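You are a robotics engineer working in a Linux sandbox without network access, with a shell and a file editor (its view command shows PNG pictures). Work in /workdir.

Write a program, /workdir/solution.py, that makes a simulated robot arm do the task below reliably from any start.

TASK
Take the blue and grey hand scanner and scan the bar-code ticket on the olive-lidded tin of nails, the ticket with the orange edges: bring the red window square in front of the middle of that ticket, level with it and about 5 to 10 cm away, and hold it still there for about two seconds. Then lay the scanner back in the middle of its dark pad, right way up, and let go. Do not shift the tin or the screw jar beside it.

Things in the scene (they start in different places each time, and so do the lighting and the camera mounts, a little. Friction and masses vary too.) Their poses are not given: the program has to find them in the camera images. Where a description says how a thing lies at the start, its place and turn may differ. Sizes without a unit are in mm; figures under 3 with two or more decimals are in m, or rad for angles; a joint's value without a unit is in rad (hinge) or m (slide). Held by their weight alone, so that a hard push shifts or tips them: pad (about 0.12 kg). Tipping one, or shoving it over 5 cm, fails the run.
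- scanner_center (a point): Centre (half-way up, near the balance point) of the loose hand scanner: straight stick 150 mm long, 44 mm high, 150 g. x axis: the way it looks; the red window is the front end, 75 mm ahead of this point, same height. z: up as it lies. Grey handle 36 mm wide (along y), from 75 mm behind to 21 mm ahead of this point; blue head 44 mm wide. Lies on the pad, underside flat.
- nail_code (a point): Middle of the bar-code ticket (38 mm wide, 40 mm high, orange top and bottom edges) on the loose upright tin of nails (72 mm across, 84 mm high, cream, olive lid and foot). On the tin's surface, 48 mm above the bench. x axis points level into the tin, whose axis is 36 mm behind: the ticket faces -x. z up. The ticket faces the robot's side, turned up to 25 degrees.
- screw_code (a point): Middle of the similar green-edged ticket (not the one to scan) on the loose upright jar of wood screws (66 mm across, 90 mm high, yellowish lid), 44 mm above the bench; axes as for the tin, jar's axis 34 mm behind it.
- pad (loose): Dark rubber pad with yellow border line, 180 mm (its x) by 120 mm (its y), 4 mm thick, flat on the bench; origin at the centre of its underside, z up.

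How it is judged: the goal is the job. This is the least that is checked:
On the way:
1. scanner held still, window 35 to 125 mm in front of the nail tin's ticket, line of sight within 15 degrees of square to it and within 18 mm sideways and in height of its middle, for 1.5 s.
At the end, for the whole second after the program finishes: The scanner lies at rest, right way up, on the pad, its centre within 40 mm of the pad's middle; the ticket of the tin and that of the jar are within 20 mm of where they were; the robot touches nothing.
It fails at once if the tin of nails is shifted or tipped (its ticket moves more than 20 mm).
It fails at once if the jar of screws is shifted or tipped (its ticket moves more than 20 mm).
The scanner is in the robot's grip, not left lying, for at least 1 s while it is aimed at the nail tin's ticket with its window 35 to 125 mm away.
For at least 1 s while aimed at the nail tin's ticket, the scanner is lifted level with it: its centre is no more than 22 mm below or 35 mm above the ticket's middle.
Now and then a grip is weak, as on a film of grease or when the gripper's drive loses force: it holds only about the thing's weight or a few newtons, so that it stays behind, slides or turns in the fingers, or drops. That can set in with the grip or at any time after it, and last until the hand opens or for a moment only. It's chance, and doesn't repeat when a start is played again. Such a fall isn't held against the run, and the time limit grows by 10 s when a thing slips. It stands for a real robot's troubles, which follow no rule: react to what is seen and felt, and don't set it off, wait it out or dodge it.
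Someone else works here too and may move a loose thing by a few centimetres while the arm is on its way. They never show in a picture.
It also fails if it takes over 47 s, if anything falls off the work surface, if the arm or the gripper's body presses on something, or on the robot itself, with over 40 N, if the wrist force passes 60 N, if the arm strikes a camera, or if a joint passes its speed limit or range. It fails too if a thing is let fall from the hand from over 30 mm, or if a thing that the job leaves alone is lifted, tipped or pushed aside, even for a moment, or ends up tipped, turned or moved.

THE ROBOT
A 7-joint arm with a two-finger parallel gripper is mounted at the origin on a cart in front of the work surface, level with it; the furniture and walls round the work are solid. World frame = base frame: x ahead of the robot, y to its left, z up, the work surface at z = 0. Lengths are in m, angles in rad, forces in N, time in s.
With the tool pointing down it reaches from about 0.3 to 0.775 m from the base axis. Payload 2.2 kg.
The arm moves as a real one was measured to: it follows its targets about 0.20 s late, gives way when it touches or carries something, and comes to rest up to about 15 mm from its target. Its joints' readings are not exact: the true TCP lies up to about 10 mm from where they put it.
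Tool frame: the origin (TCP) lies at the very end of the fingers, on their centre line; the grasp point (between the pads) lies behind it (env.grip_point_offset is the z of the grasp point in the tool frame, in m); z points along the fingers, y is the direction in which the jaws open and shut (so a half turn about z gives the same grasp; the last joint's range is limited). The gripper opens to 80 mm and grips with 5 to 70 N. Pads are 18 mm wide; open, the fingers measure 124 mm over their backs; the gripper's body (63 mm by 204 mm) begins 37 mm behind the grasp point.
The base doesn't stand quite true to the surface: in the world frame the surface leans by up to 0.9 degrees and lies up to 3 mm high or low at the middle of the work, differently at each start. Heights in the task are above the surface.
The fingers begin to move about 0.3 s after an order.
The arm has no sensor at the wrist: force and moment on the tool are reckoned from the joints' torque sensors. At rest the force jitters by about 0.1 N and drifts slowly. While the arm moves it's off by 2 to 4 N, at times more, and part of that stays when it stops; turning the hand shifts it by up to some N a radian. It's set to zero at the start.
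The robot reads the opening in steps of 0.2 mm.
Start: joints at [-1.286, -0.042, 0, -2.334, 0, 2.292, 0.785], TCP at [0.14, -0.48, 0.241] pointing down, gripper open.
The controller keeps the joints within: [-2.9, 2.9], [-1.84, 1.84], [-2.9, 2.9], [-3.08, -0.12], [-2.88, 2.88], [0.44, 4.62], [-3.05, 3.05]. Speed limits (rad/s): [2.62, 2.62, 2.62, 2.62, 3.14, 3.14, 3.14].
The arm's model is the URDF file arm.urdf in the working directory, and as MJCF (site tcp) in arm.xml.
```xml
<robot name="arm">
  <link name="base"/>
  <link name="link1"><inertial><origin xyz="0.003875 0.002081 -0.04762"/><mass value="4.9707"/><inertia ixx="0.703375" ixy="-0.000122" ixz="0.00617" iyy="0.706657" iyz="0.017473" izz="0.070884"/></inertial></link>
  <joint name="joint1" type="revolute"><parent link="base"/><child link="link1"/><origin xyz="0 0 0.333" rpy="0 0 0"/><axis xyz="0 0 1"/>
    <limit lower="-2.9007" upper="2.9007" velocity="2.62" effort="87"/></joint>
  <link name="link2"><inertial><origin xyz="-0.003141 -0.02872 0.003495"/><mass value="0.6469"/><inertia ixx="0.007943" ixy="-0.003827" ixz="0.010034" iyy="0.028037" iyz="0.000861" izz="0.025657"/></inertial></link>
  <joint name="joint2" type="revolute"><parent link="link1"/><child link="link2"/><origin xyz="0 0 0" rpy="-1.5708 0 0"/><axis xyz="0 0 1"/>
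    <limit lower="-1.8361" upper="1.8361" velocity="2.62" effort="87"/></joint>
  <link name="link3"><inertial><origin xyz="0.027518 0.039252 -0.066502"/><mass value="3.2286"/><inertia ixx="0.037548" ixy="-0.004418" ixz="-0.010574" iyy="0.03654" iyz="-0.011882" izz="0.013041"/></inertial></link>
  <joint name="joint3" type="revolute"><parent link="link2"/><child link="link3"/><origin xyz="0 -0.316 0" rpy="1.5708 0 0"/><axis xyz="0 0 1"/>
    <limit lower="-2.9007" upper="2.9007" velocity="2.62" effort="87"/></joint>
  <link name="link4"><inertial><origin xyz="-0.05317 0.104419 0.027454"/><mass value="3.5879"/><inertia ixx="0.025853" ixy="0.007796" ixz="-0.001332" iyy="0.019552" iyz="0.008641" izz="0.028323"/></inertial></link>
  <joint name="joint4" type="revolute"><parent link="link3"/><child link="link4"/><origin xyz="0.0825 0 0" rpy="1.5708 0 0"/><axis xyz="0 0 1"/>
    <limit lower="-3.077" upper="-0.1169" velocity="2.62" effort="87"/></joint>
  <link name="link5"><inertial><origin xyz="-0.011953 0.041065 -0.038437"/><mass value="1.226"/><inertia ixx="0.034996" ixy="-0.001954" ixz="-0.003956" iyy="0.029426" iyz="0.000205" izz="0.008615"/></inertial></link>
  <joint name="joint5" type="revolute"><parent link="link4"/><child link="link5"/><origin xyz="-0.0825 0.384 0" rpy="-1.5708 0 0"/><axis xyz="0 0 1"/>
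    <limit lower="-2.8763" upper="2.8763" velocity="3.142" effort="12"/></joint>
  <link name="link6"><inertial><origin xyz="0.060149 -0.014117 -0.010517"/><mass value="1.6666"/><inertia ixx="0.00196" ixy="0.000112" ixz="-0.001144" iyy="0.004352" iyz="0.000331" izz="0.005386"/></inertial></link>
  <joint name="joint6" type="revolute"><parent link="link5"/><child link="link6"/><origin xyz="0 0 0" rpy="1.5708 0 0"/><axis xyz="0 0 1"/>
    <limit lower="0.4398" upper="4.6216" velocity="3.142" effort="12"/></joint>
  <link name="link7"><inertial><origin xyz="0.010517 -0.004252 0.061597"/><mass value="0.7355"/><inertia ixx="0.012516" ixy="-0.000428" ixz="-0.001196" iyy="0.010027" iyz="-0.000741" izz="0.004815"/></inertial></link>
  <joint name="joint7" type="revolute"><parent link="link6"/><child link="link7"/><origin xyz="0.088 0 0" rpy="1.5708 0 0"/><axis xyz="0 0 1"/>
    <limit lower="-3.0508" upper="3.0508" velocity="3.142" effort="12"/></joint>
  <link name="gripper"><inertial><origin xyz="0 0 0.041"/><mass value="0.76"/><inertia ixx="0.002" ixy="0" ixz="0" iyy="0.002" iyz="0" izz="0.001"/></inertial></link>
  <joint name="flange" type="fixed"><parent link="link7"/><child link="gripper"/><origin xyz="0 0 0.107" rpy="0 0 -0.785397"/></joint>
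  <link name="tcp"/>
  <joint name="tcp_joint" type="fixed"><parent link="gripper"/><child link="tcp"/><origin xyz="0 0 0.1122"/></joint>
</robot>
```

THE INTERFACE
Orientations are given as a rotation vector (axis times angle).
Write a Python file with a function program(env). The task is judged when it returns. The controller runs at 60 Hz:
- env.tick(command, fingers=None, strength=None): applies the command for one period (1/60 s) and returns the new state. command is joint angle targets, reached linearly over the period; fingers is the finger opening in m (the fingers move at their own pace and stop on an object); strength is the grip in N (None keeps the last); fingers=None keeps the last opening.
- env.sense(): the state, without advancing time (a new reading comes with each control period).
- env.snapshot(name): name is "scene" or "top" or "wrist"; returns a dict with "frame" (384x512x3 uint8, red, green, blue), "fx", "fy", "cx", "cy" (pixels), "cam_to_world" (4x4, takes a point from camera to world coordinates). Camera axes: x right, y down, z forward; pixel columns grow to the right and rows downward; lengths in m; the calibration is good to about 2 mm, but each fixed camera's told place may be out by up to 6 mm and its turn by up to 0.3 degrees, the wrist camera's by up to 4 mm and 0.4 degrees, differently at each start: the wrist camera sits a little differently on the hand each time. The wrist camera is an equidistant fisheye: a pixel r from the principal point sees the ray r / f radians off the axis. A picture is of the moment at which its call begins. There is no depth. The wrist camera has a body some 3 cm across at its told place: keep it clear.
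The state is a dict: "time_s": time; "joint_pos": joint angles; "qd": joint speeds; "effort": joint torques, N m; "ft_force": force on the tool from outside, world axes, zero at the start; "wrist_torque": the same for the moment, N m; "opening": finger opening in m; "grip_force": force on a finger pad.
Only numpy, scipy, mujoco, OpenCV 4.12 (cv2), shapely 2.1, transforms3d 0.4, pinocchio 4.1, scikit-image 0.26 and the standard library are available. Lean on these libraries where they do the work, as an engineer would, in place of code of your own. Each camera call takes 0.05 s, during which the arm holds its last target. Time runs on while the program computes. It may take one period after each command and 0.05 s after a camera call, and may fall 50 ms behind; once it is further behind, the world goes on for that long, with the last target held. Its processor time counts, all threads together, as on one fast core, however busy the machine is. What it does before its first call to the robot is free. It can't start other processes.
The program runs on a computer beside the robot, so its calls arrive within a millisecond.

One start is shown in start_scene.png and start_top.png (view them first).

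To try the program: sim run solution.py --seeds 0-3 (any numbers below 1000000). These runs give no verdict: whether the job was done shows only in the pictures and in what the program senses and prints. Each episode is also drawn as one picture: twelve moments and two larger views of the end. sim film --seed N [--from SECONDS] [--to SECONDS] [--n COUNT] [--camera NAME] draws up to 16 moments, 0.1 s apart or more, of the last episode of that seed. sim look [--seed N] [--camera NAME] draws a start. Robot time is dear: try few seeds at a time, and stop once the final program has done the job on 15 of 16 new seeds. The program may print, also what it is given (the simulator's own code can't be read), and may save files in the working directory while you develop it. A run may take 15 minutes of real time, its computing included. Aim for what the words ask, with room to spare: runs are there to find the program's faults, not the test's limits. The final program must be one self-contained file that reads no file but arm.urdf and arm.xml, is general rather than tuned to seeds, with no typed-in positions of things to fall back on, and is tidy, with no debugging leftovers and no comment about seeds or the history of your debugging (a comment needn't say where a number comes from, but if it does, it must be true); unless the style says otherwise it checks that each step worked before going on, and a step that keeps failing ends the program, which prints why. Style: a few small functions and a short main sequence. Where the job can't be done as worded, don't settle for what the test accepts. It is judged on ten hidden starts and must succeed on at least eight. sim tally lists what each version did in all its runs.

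View /workdir/start_scene.png

View /workdir/start_top.png

```bash
cd /workdir; ls -la; cat arm.xml; sim --help; nproc
```

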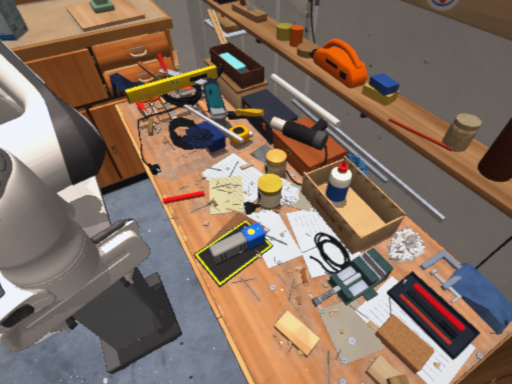

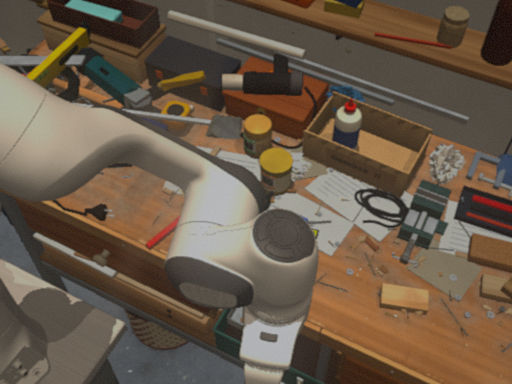

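```text
total 664
drwxr-xr-x  3 agent agent   4096 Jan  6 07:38 .
drwxr-xr-x 23 root  root    4096 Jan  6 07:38 ..
-rw-r--r--  1 agent agent   3568 Jan  1  1970 arm.urdf
-rw-r--r--  1 agent agent   2538 Jan  1  1970 arm.xml
drwxr-xr-x  2 agent agent   4096 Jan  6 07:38 pics
-rw-r--r--  1 agent agent 320449 Jan  1  1970 start_scene.png
-rw-r--r--  1 agent agent 332149 Jan  1  1970 start_top.png
<mujoco model="arm">
  <compiler angle="radian" eulerseq="XYZ"/>
  <worldbody>
    <body name="link1" pos="0 0 0.333" euler="0 0 0">
      <joint name="joint1" axis="0 0 1" range="-2.9007 2.9007" armature="0.17"/>
      <inertial pos="0.003875 0.002081 -0.04762" mass="4.9707" fullinertia="0.703375 0.706657 0.070884 -0.000122 0.00617 0.017473"/>
      <body name="link2" pos="0 0 0" euler="-1.5708 0 0">
        <joint name="joint2" axis="0 0 1" range="-1.8361 1.8361" armature="0.142"/>
        <inertial pos="-0.003141 -0.02872 0.003495" mass="0.6469" fullinertia="0.007943 0.028037 0.025657 -0.003827 0.010034 0.000861"/>
        <body name="link3" pos="0 -0.316 0" euler="1.5708 0 0">
          <joint name="joint3" axis="0 0 1" range="-2.9007 2.9007" armature="0.112"/>
          <inertial pos="0.027518 0.039252 -0.066502" mass="3.2286" fullinertia="0.037548 0.03654 0.013041 -0.004418 -0.010574 -0.011882"/>
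          <body name="link4" pos="0.0825 0 0" euler="1.5708 0 0">
            <joint name="joint4" axis="0 0 1" range="-3.077 -0.1169" armature="0.115"/>
            <inertial pos="-0.05317 0.104419 0.027454" mass="3.5879" fullinertia="0.025853 0.019552 0.028323 0.007796 -0.001332 0.008641"/>
            <body name="link5" pos="-0.0825 0.384 0" euler="-1.5708 0 0">
              <joint name="joint5" axis="0 0 1" range="-2.8763 2.8763" armature="0.0456"/>
              <inertial pos="-0.011953 0.041065 -0.038437" mass="1.226" fullinertia="0.034996 0.029426 0.008615 -0.001954 -0.003956 0.000205"/>
              <body name="link6" pos="0 0 0" euler="1.5708 0 0">
                <joint name="joint6" axis="0 0 1" range="0.4398 4.6216" armature="0.0421"/>
                <inertial pos="0.060149 -0.014117 -0.010517" mass="1.6666" fullinertia="0.00196 0.004352 0.005386 0.000112 -0.001144 0.000331"/>
                <body name="link7" pos="0.088 0 0" euler="1.5708 0 0">
                  <joint name="joint7" axis="0 0 1" range="-3.0508 3.0508" armature="0.0293"/>
                  <inertial pos="0.010517 -0.004252 0.061597" mass="0.7355" fullinertia="0.012516 0.010027 0.004815 -0.000428 -0.001196 -0.000741"/>
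                  <body name="gripper" pos="0 0 0.107" euler="0 0 -0.785397">
                    <inertial pos="0 0 0.041" mass="0.76" diaginertia="0.002 0.002 0.001"/>
                    <site name="tcp" pos="0 0 0.1122"/>
                  </body>
                </body>
              </body>
            </body>
          </body>
        </body>
      </body>
    </body>
  </worldbody>
</mujoco>usage: sim [-h] {run,look,film,tally} ...

positional arguments:
  {run,look,film,tally}

options:
  -h, --help            show this help message and exit
4
```

```bash
cd /workdir; for c in run look film tally; do sim $c --help; done; sim look --seed 1; sim look --seed 1 --camera wrist; ls pics
```

```text
usage: sim run [-h] [--seeds SEEDS] [--film] program

positional arguments:
  program

options:
  -h, --help     show this help message and exit
  --seeds SEEDS
  --film
usage: sim look [-h] [--seed SEED] [--camera CAMERA]

options:
  -h, --help       show this help message and exit
  --seed SEED
  --camera CAMERA
usage: sim film [-h] [--seed SEED] [--from START] [--to STOP] [--n N]
                [--camera CAMERA]

options:
  -h, --help       show this help message and exit
  --seed SEED
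  --from START
  --to STOP
  --n N
  --camera CAMERA
usage: sim tally [-h] [program]

positional arguments:
  program

options:
  -h, --help  show this help message and exit
picture: /workdir/pics/look_1.png
picture: /workdir/pics/look_2.png
look_1.png
look_2.png
```

View /workdir/pics/look_1.png

View /workdir/pics/look_2.png

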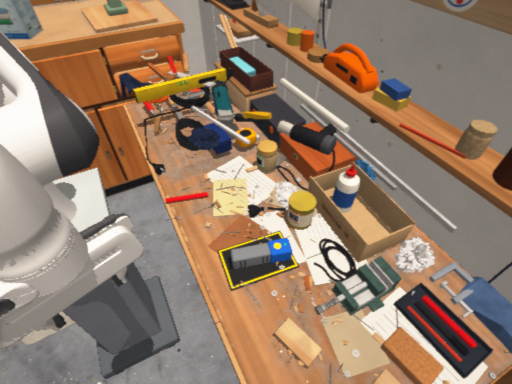

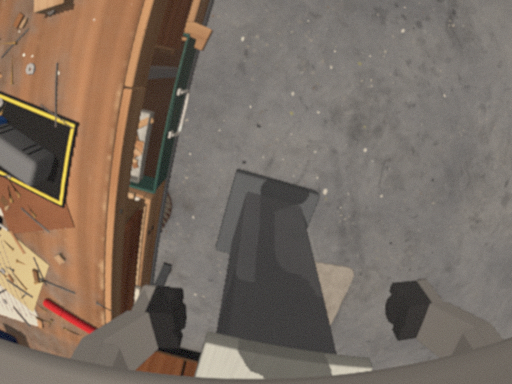

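```bash
cd /workdir; mkdir -p dev data; cat > dev/probe0.py <<'E'
import numpy as np, pickle, time
def program(env):
    np.set_printoptions(precision=4,suppress=True)
    print(env.sense(), env.grip_point_offset, [a for a in dir(env) if a[0]!='_'])
    d={n:env.snapshot(n) for n in("scene","top","wrist")}
    for n,s in d.items(): print(n,{k:v for k,v in s.items() if k!='frame'})
    d['q']=env.sense()['joint_pos']
    pickle.dump(d,open('data/p0.pkl','wb'))
E
sim run dev/probe0.py --seeds 1; ls data
```

```text
seed 1: ran (1.45 s)
  peaks (forces smoothed over 0.04 s; joint_speed as a share of its limit): {'wrist_N': 0.04, 'joint_speed': 0.0}
  printed:
    {'time_s': 0.0, 'joint_pos': array([-1.2861, -0.0409,  0.0001, -2.3338,  0.    ,  2.2923,  0.7854]), 'qd': array([-0.0007, -0.0004,  0.0012,  0.0007,  0.0005,  0.0009,  0.0003]), 'effort': array([  0.3233, -26.7892,   0.3175,  20.7781,   0.4764,   2.2742,
            -0.015 ]), 'ft_force': array([0., 0., 0.]), 'wrist_torque': array([ 0.0029, -0.0067,  0.002 ]), 'grip_force': 0.0, 'opening': 0.08041} -0.0088 ['Unreachable', 'grip_point_offset', 'sense', 'snapshot', 'tick']
    scene {'fx': 303.995975733409, 'fy': 303.995975733409, 'cx': 256.954530001811, 'cy': 194.42321648791417, 'cam_to_world': array([[ 0.8856, -0.348 ,  0.3075,  0.2821],
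           [-0.4642, -0.6453,  0.6067, -0.7668],
           [-0.0127, -0.68  , -0.7331,  0.6796],
           [ 0.    ,  0.    ,  0.    ,  1.    ]])}
    top {'fx': 616.2250779291355, 'fy': 616.2250779291355, 'cx': 255.92594043058835, 'cy': 186.64061696286683, 'cam_to_world': array([[ 0.4206, -0.7323,  0.5355, -0.1921],
           [-0.907 , -0.3265,  0.266 , -0.6074],
           [-0.02  , -0.5976, -0.8016,  1.0939],
           [ 0.    ,  0.    ,  0.    ,  1.    ]])}
    wrist {'fx': 312.3991716280506, 'fy': 312.3991716280506, 'cx': 255.33403748918235, 'cy': 193.08847791165445, 'cam_to_world': array([[-0.9599, -0.2619, -0.0996,  0.1769],
           [-0.2802,  0.8976,  0.3402, -0.5487],
           [ 0.0003,  0.3544, -0.9351,  0.3323],
           [ 0.    ,  0.    ,  0.    ,  1.    ]])}
1 run
p0.pkl
```

```bash
cd /workdir; for s in $(seq 2 17); do f=$(sim look --seed $s | sed 's/picture: //'); cp $f data/look_scene_$s.png; done
python3 -c "
import cv2,numpy as np
im=[cv2.resize(cv2.imread(f'data/look_scene_{s}.png')[120:310,170:360],None,fx=2,fy=2,interpolation=cv2.INTER_CUBIC) for s in range(2,18)]
cv2.imwrite('pics/m.png',np.vstack([np.hstack(im[i:i+4]) for i in range(0,16,4)]))"
```

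View /workdir/pics/m.png

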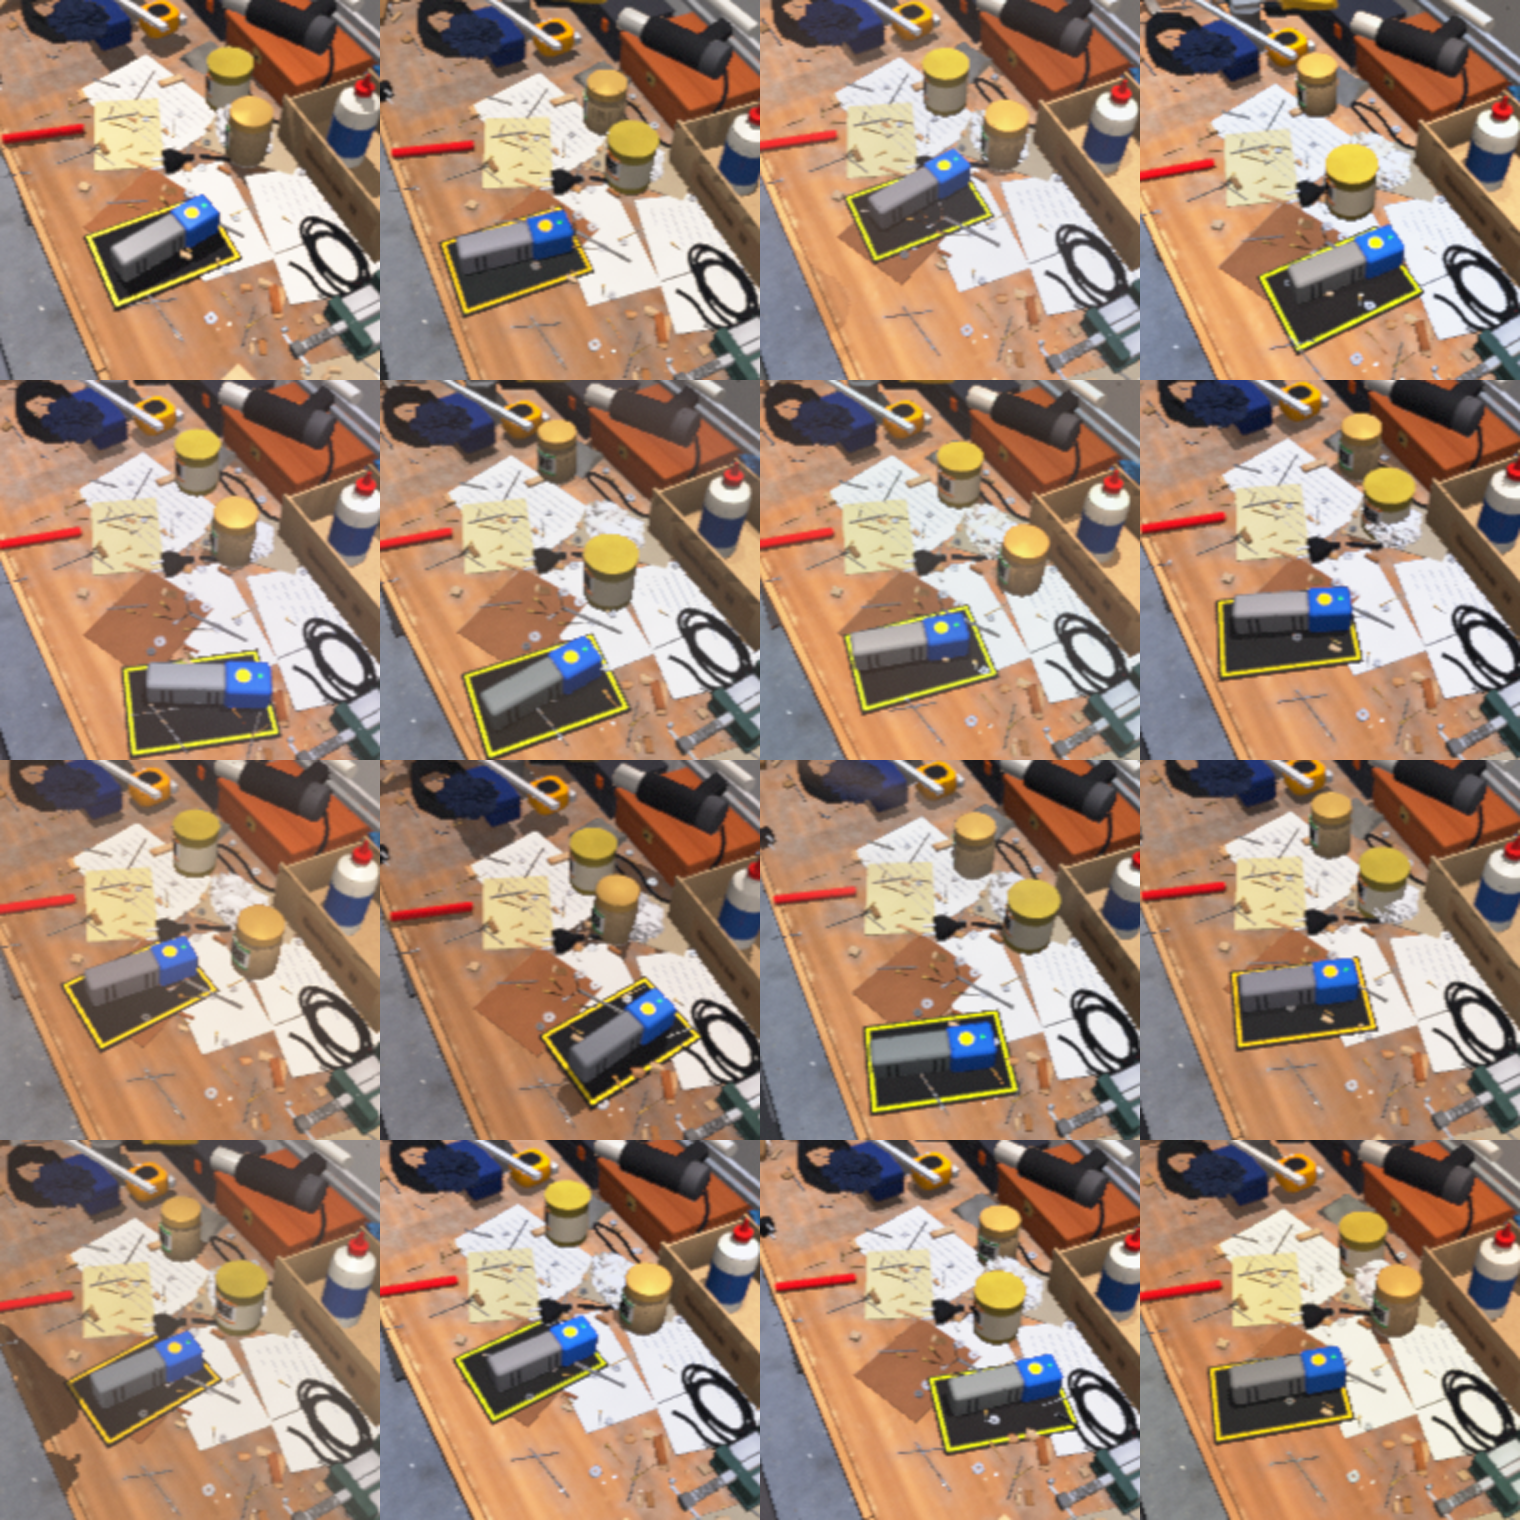

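```bash
cd /workdir; cat > dev/probe1.py <<'E'
import numpy as np, pickle, time, cv2, mujoco, os
from scipy.spatial.transform import Rotation as Rot, Slerp
M=mujoco.MjModel.from_xml_path('arm.xml'); D=mujoco.MjData(M)
def fk(q):
    D.qpos[:]=q; mujoco.mj_kinematics(M,D); T=np.eye(4); T[:3,:3]=D.site_xmat[0].reshape(3,3); T[:3,3]=D.site_xpos[0]; return T
def ik(T,q,n=3):
    q=q.copy(); J=np.zeros((6,7))
    for _ in range(n):
        C=fk(q); mujoco.mj_comPos(M,D); mujoco.mj_jacSite(M,D,J[:3],J[3:],0)
        e=np.r_[T[:3,3]-C[:3,3],Rot.from_matrix(T[:3,:3]@C[:3,:3].T).as_rotvec()]
        P=J.T@np.linalg.inv(J@J.T+1e-5*np.eye(6)); z=np.zeros(7); z[2]=-0.05*q[2]
        q+=P@e+z-P@(J@z)
    return q
def pose(p,yaw,pitch=0):
    T=np.eye(4); T[:3,:3]=Rot.from_euler('ZYX',[yaw,-pitch,np.pi]).as_matrix(); T[:3,3]=p; return T
def ray(s,uv):
    return s['cam_to_world'][:3,:3]@np.array([(uv[0]-s['cx'])/s['fx'],(uv[1]-s['cy'])/s['fy'],1])
def onz(s,uv,z):
    d=ray(s,uv); o=s['cam_to_world'][:3,3]; return o+d*(z-o[2])/d[2]
def blobs(s,lo,hi,z):
    m=cv2.inRange(cv2.cvtColor(s['frame'],cv2.COLOR_RGB2HSV),lo,hi); m=cv2.morphologyEx(m,cv2.MORPH_OPEN,np.ones((5,5)))
    n,l,st,c=cv2.connectedComponentsWithStats(m); return [(st[i,4],onz(s,c[i],z)) for i in range(1,n)]
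def program(env):
    np.set_printoptions(precision=4,suppress=True)
    q=env.sense()['joint_pos'].copy(); log=[]; shots=[]
    def tick(**k):
        s=env.tick(q,**k); log.append((q.copy(),s)); return s
    def move(T,dur,wait=0.8):
        nonlocal q
        A=fk(q); sl=Slerp([0,1],Rot.from_matrix([A[:3,:3],T[:3,:3]]))
        for u in np.linspace(0,1,int(dur*60))[1:]:
            u=u**3*(10-15*u+6*u*u); X=np.eye(4); X[:3,:3]=sl(u).as_matrix(); X[:3,3]=A[:3,3]+u*(T[:3,3]-A[:3,3]); q=ik(X,q); tick()
        for _ in range(int(wait*60)): s=tick()
        C=fk(s['joint_pos']); print(round(s['time_s'],2),'err',(C[:3,3]-T[:3,3])*1e3,np.degrees(Rot.from_matrix(C[:3,:3]@T[:3,:3].T).as_rotvec()),s['joint_pos']-q,s['ft_force'])
    def shot():
        d={n:env.snapshot(n) for n in("wrist","scene","top")}; d['s']=env.sense(); shots.append(d); return d
    d=shot()
    b=[x for x in blobs(d['scene'],(100,130,130),(120,255,255),0.04) if 0.35<x[1][0]<0.62 and -0.6<x[1][1]<-0.15]
    t=[x for x in blobs(d['scene'],(23,130,110),(35,255,255),0.084) if 0.55<x[1][0]<0.72 and -0.45<x[1][1]<0.0]
    print(b,t); head=max(b,key=lambda x:x[0])[1]; tin=max(t,key=lambda x:x[0])[1]
    move(pose([tin[0]-0.19,tin[1],0.15],0,0.7),2.0); shot()
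    move(pose([head[0]-0.06,head[1],0.19],0,0.2),1.5); shot()
    move(pose([head[0]-0.05,head[1],0.10],0,0),1.0); shot()
    k=len([f for f in os.listdir('data') if f.startswith('p1_')])
    pickle.dump((shots,log),open(f'data/p1_{k}.pkl','wb'))
E
sim run dev/probe1.py --seeds 2-3
python3 -c "
import pickle,cv2,numpy as np
rows=[]
for k in range(2):
  sh,_=pickle.load(open(f'data/p1_{k}.pkl','rb'))
  rows+= [np.hstack([d[n]['frame'] for d in sh[1:]]) for n in ('wrist','scene')]
cv2.imwrite('pics/m.png',np.vstack(rows)[...,::-1])"
```

View /workdir/pics/m.png

```text
seed 2: ran (8.75 s)
  peaks (forces smoothed over 0.04 s; joint_speed as a share of its limit): {'wrist_N': 1.19, 'joint_speed': 0.74}
  printed:
    [(np.int32(52), array([ 0.5052, -0.3858,  0.04  ])), (np.int32(25), array([ 0.4781, -0.3908,  0.04  ]))] [(np.int32(268), array([ 0.6593, -0.1764,  0.084 ]))]
    2.93 err [-5.3611  0.7494 -1.3711] [0.0228 1.004  0.2576] [-0.0136 -0.0071  0.0165 -0.0137 -0.0355  0.009   0.0314] [-0.7151  1.0628 -0.4484]
    5.37 err [-0.9132  3.9837 -1.8936] [-0.2179 -0.9746  0.5029] [ 0.0183 -0.0083 -0.0138 -0.0229  0.032   0.0257 -0.0329] [0.6012 0.8275 0.1061]
    7.3 err [-1.2181  2.9339 -1.7494] [ 0.2237 -1.061   0.4373] [ 0.0064 -0.0064 -0.0061 -0.0206  0.0311  0.0253 -0.0323] [-0.2635  1.2595  0.2972]
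seed 3: ran (8.75 s)
  peaks (forces smoothed over 0.04 s; joint_speed as a share of its limit): {'wrist_N': 0.84, 'joint_speed': 0.72}
  printed:
    [(np.int32(114), array([ 0.4618, -0.3632,  0.04  ]))] [(np.int32(367), array([ 0.614, -0.29 ,  0.084]))]
    2.93 err [-5.1278  2.5183 -1.2534] [0.0455 1.2078 0.2   ] [-0.0132 -0.0088  0.017  -0.0144 -0.0343  0.0128  0.0298] [-1.9663 -0.7808 -2.4554]
    5.37 err [ 0.626   2.3924 -3.957 ] [-0.2039 -0.9056  0.4831] [ 0.0188  0.0022 -0.0135 -0.014   0.0323  0.0263 -0.0334] [-2.2364  0.8417 -2.0438]
    7.3 err [-1.2027  2.8509 -1.7103] [ 0.2238 -1.0723  0.398 ] [ 0.0023 -0.0052 -0.0016 -0.0188  0.0314  0.0246 -0.0332] [-2.6749 -0.57   -1.3354]
seed 2 drawn, picture: /workdir/pics/film_3_2.png
seed 3 drawn, picture: /workdir/pics/film_3_3.png
2 run
```

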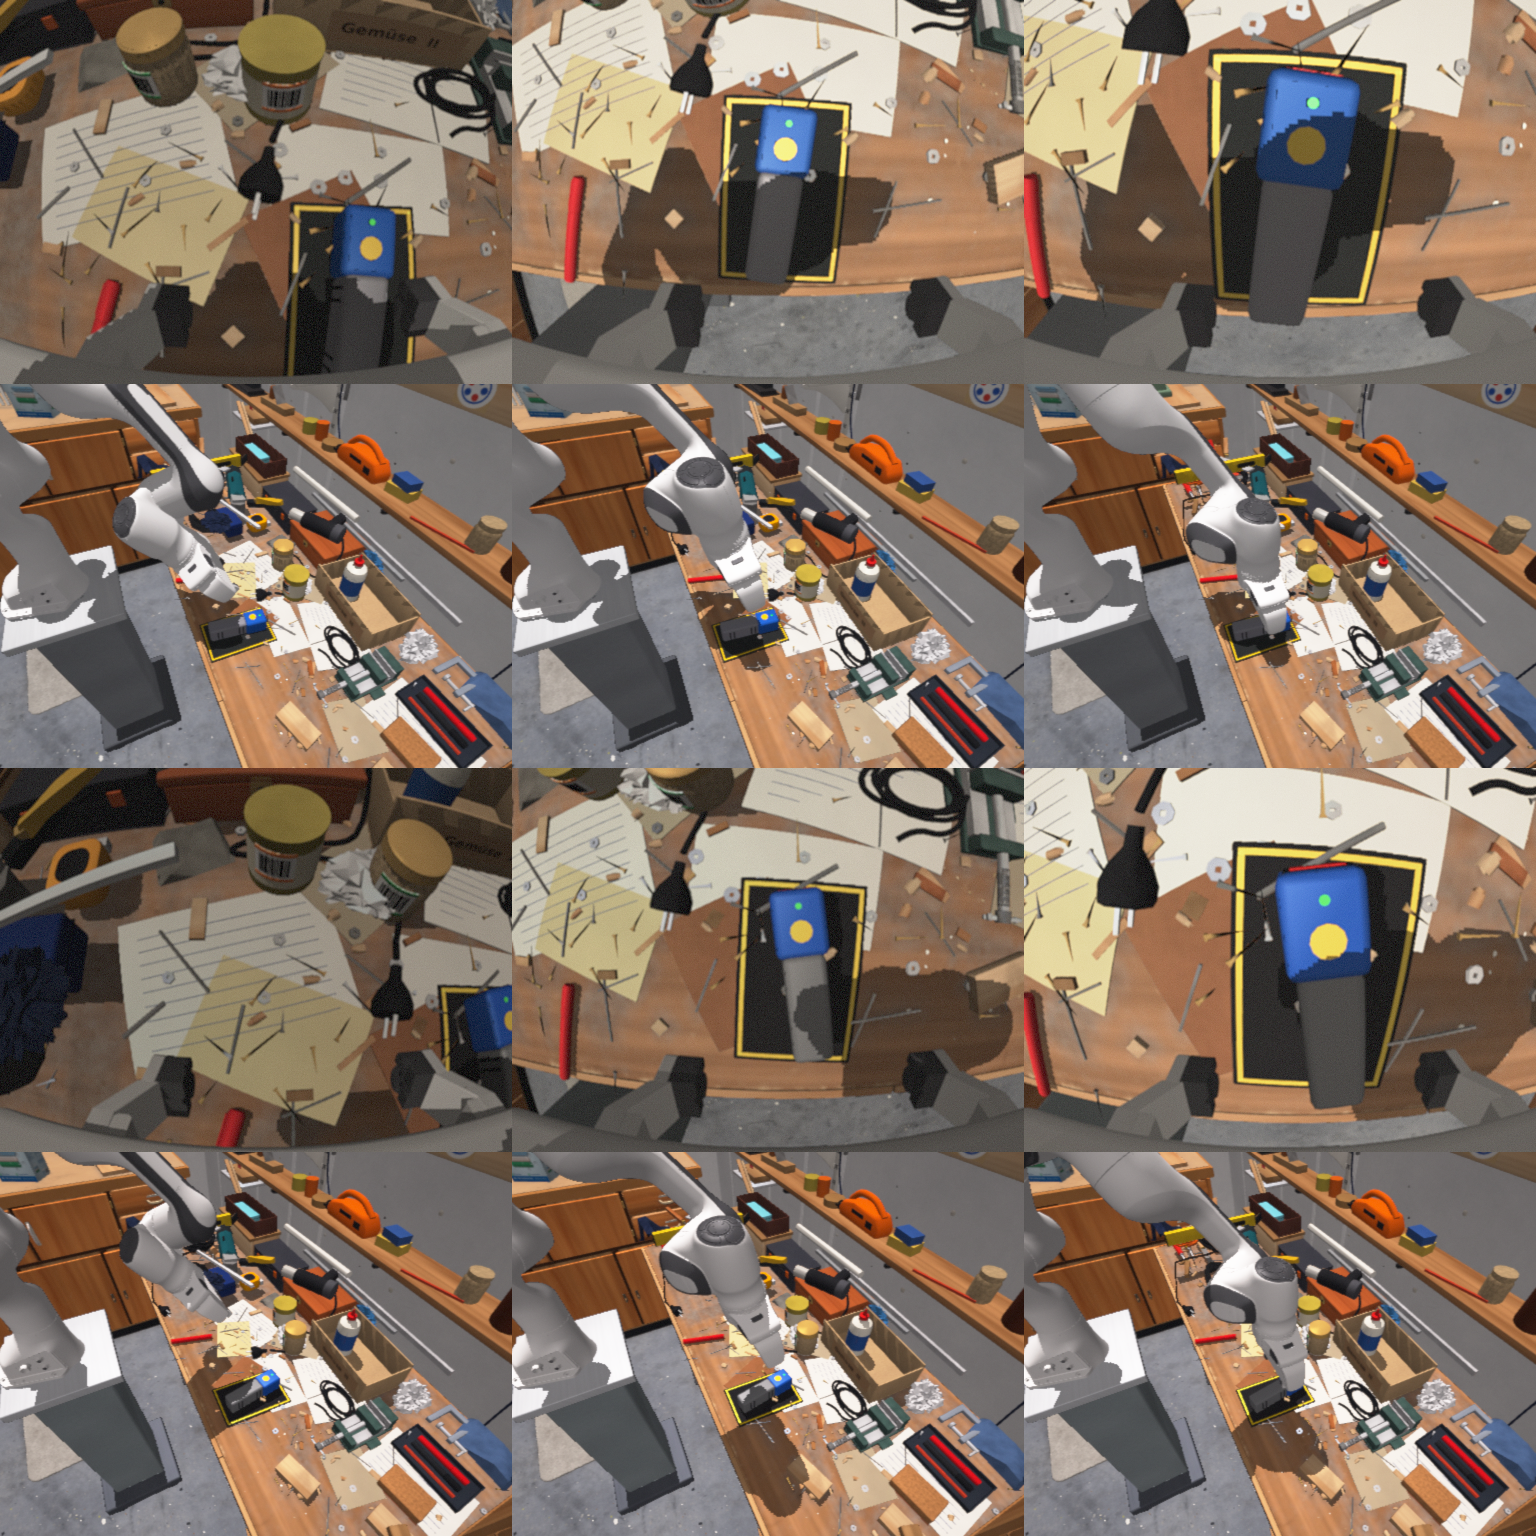

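```bash
cd /workdir; cat > dev/a1.py <<'E'
import pickle,cv2,numpy as np,sys
sys.path.insert(0,'dev')
from probe1 import *
np.set_printoptions(precision=4,suppress=True,linewidth=160)
A=[pickle.load(open(f'data/p1_{k}.pkl','rb')) for k in range(2)]
z=lambda im,x,y,w,h,f:cv2.resize(im[y:y+h,x:x+w],None,fx=f,fy=f,interpolation=cv2.INTER_CUBIC)
r1=np.hstack([z(A[0][0][1]['wrist']['frame'],100,0,250,140,3),z(A[1][0][1]['wrist']['frame'],220,10,250,140,3)])
r1=np.clip(r1*1.6,0,255).astype(np.uint8)
r2=np.hstack([z(A[0][0][3]['wrist']['frame'],160,40,250,300,3),z(A[1][0][3]['wrist']['frame'],180,60,250,300,3)])
cv2.imwrite('pics/m.png',np.vstack([r1,r2])[...,::-1])
for sh,log in A:
  for d in sh: print((np.linalg.inv(fk(d['s']['joint_pos']))@d['wrist']['cam_to_world'])[:3].ravel())
sh,log=A[0]
for q,s in log[::10]: print(round(s['time_s'],2),s['joint_pos']-q,s['qd'].round(2),s['ft_force'].round(1))
E
python3 dev/a1.py; python3 -c "import matplotlib"
```

View /workdir/pics/m.png

```text
[-0.0008 -0.9353 -0.3538  0.0762  1.     -0.0008 -0.     -0.0156 -0.0003 -0.3538  0.9353 -0.0915]
[-0.0008 -0.9353 -0.3539  0.0762  1.     -0.0008 -0.     -0.0156 -0.0003 -0.3539  0.9353 -0.0915]
[-0.0008 -0.9353 -0.3538  0.0762  1.     -0.0008 -0.     -0.0156 -0.0003 -0.3538  0.9353 -0.0915]
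[-0.0008 -0.9353 -0.3538  0.0762  1.     -0.0008 -0.     -0.0156 -0.0003 -0.3538  0.9353 -0.0915]
[-0.0008 -0.9353 -0.3539  0.0762  1.     -0.0008 -0.     -0.0156 -0.0003 -0.3539  0.9353 -0.0915]
[-0.0008 -0.9353 -0.3539  0.0762  1.     -0.0009 -0.     -0.0156 -0.0003 -0.3539  0.9353 -0.0915]
[-0.0008 -0.9353 -0.3539  0.0762  1.     -0.0008 -0.     -0.0156 -0.0003 -0.3539  0.9353 -0.0915]
[-0.0008 -0.9353 -0.3538  0.0762  1.     -0.0008 -0.     -0.0156 -0.0003 -0.3538  0.9353 -0.0915]
0.17 [-0. -0.  0.  0. -0. -0.  0.] [ 0.  0.  0.  0.  0. -0.  0.] [-0.2 -0.  -0. ]
0.33 [-0.0025  0.0029 -0.0011  0.0064 -0.0042 -0.0076  0.0076] [-0.  0.  0. -0.  0.  0. -0.] [-0.2  0.1  0.2]
0.5 [-0.0157  0.0168 -0.0043  0.0371 -0.0264 -0.0456  0.0464] [ 0.02 -0.    0.02 -0.02  0.    0.   -0.03] [-0.7 -1.8  0.2]
0.67 [-0.0391  0.0415 -0.0064  0.0856 -0.0758 -0.1026  0.1109] [ 0.12 -0.    0.04 -0.16  0.13  0.3  -0.29] [-0.7 -0.9 -2. ]
0.83 [-0.0712  0.0635 -0.0045  0.1247 -0.1319 -0.1456  0.1862] [ 0.27 -0.05  0.05 -0.35  0.43  0.58 -0.65] [-1.7 -1.5 -0.8]
1.0 [-0.1132  0.0579  0.0027  0.1313 -0.2142 -0.17    0.2822] [ 0.47 -0.09  0.04 -0.47  0.81  0.77 -1.08] [-1.3 -1.8 -1.8]
1.17 [-0.1546  0.0215  0.0099  0.0915 -0.3398 -0.1575  0.4114] [ 0.72 -0.02  0.01 -0.43  1.41  0.82 -1.68] [-1.2 -0.4 -2.3]
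1.33 [-0.1471 -0.0329 -0.0001  0.0102 -0.4416 -0.096   0.5429] [ 0.86  0.03  0.01 -0.23  2.17  0.58 -2.04] [-1.3 -0.7 -1.1]
1.5 [-0.0947 -0.0752 -0.0073 -0.0552 -0.3971 -0.0241  0.6069] [ 0.66  0.18  0.08  0.03  2.25  0.21 -2.06] [-1.6 -1.3 -0.5]
1.67 [-0.0607 -0.0863  0.0063 -0.08   -0.2633  0.0189  0.5322] [ 0.41  0.28  0.03  0.2   1.59  0.   -2.06] [-2.3  0.6 -3.1]
1.83 [-0.0418 -0.0688  0.0191 -0.0678 -0.1508  0.0392  0.338 ] [ 0.25  0.28  0.    0.24  0.88 -0.14 -2.  ] [-1.4 -0.4 -2.3]
2.0 [-0.0321 -0.0401  0.0295 -0.043  -0.0768  0.0298  0.144 ] [ 0.14  0.2  -0.03  0.17  0.39 -0.12 -0.9 ] [-0.9 -1.  -1.9]
2.17 [-0.0214 -0.0172  0.0274 -0.0235 -0.0423  0.0181  0.0591] [ 0.08  0.09 -0.06  0.08  0.1  -0.05 -0.27] [-2.4 -1.6 -1.4]
2.33 [-0.0137 -0.0093  0.0192 -0.0159 -0.035   0.014   0.0358] [ 0.01  0.01 -0.02  0.02  0.01 -0.01 -0.06] [-2.8 -0.2 -1.9]
2.5 [-0.0133 -0.0088  0.0172 -0.0145 -0.0344  0.0129  0.0309] [ 0.   -0.   -0.    0.    0.   -0.   -0.01] [-1.9 -1.  -2.8]
2.67 [-0.0133 -0.0088  0.017  -0.0144 -0.0343  0.0128  0.03  ] [ 0. -0. -0.  0. -0. -0. -0.] [-2.3 -0.6 -2.8]
2.83 [-0.0132 -0.0088  0.017  -0.0144 -0.0343  0.0128  0.0298] [ 0. -0. -0. -0.  0. -0.  0.] [-2.2 -0.8 -2.6]
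3.15 [-0.0156 -0.0087  0.0194 -0.0144 -0.0333  0.0128  0.0286] [-0.  0. -0. -0.  0.  0. -0.] [-1.9 -1.  -2.6]
3.32 [-0.0178 -0.0072  0.0217 -0.0154  0.0066  0.0043 -0.0097] [ 0.02 -0.   -0.02  0.   -0.    0.   -0.  ] [-2.3 -1.  -2.5]
3.48 [-0.0173 -0.0019  0.0221 -0.0151  0.1397 -0.0186 -0.138 ] [ 0.01 -0.   -0.04  0.01 -0.22  0.    0.12] [-1.2 -0.5 -2.3]
3.65 [-0.0168  0.0074  0.0271 -0.0105  0.287  -0.0329 -0.2824] [ 0.    0.   -0.08  0.03 -1.13  0.08  0.99] [-2.6 -0.9 -1.7]
3.82 [-0.0063  0.0175  0.0378 -0.0085  0.3853 -0.0009 -0.363 ] [-0.   -0.   -0.13  0.06 -1.84  0.03  1.62] [-1.8  0.5 -1.3]
3.98 [ 0.0223  0.0201  0.0288 -0.0258  0.3727  0.0632 -0.3345] [-0.   -0.01 -0.18  0.1  -2.04 -0.01  1.78] [-2.1 -0.9 -2. ]
4.15 [ 0.0488  0.0126  0.0031 -0.0475  0.2717  0.1068 -0.2326] [-0.15 -0.01 -0.06  0.19 -1.61 -0.37  1.35] [-1.4 -0.9 -2.6]
4.32 [ 0.0498  0.0052 -0.016  -0.0466  0.163   0.0925 -0.1378] [-0.19 -0.   -0.    0.22 -0.97 -0.42  0.76] [-2.2  0.1 -2.5]
4.48 [ 0.0438  0.0023 -0.031  -0.0288  0.0828  0.0542 -0.0751] [-0.16 -0.    0.06  0.14 -0.44 -0.25  0.34] [-1.4 -0.7 -0.3]
4.65 [ 0.0281  0.0022 -0.024  -0.0155  0.0426  0.0304 -0.0435] [-0.11  0.    0.09  0.03 -0.12 -0.06  0.1 ] [-1.9  0.8 -1.6]
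4.82 [ 0.0192  0.0022 -0.0151 -0.014   0.0337  0.0267 -0.0354] [-0.01 -0.    0.02 -0.   -0.02 -0.01  0.02] [-2.3  1.2 -1.3]
4.98 [ 0.0189  0.0022 -0.0136 -0.014   0.0325  0.0264 -0.0336] [-0.  0.  0.  0. -0. -0.  0.] [-2.8  0.8 -2.1]
5.15 [ 0.0188  0.0022 -0.0135 -0.014   0.0324  0.0264 -0.0334] [ 0. -0.  0. -0. -0.  0.  0.] [-2.3  0.6 -2.1]
5.32 [ 0.0188  0.0022 -0.0135 -0.014   0.0323  0.0263 -0.0334] [-0. -0.  0. -0. -0. -0.  0.] [-2.4  0.7 -1.9]
5.63 [ 0.0247 -0.001  -0.0199 -0.015   0.037   0.0256 -0.0374] [-0.01  0.    0.01  0.   -0.    0.    0.  ] [-2.1  0.6 -2.2]
5.8 [ 0.018  -0.0323 -0.0177 -0.0261  0.0647  0.0195 -0.0635] [-0.03  0.01  0.03  0.   -0.1  -0.01  0.09] [-1.2  0.1 -1.5]
5.97 [ 0.0022 -0.0863 -0.0086 -0.0525  0.099   0.0137 -0.098 ] [ 0.    0.16  0.03  0.02 -0.31 -0.    0.27] [-1.2 -0.4 -0.4]
6.13 [-0.0159 -0.1182  0.0047 -0.0777  0.108   0.0158 -0.1114] [ 0.02  0.37  0.01  0.13 -0.44  0.    0.4 ] [-2.3  0.2 -1.4]
6.3 [-0.0167 -0.101   0.0071 -0.0781  0.0878  0.0221 -0.0934] [ 0.06  0.45  0.    0.21 -0.38  0.    0.38] [-0.5 -1.1 -0.9]
6.47 [-0.0019 -0.0489  0.0001 -0.0525  0.0563  0.0246 -0.0586] [ 0.04  0.33  0.    0.19 -0.21 -0.    0.22] [-0.4  0.2 -2. ]
6.63 [ 0.0023 -0.0123 -0.0016 -0.0292  0.0358  0.0246 -0.0377] [ 0.    0.11  0.    0.09 -0.05  0.    0.05] [-0.9  0.9 -1.1]
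6.8 [ 0.0023 -0.0052 -0.0016 -0.021   0.032   0.0246 -0.0338] [ 0.   -0.    0.    0.02 -0.01  0.    0.01] [-2.3 -0.4 -1. ]
6.97 [ 0.0023 -0.0052 -0.0016 -0.0189  0.0315  0.0246 -0.0333] [ 0. -0.  0.  0. -0.  0.  0.] [-2.8 -0.1 -1.5]
7.13 [ 0.0023 -0.0052 -0.0016 -0.0188  0.0314  0.0246 -0.0332] [ 0.  0.  0.  0. -0.  0.  0.] [-2.8 -0.7 -1.4]
7.3 [ 0.0023 -0.0052 -0.0016 -0.0188  0.0314  0.0246 -0.0332] [ 0.  0. -0.  0. -0. -0.  0.] [-2.7 -0.6 -1.3]
Traceback (most recent call last):
  File "<string>", line 1, in <module>
    import matplotlib
ModuleNotFoundError: No module named 'matplotlib'
```

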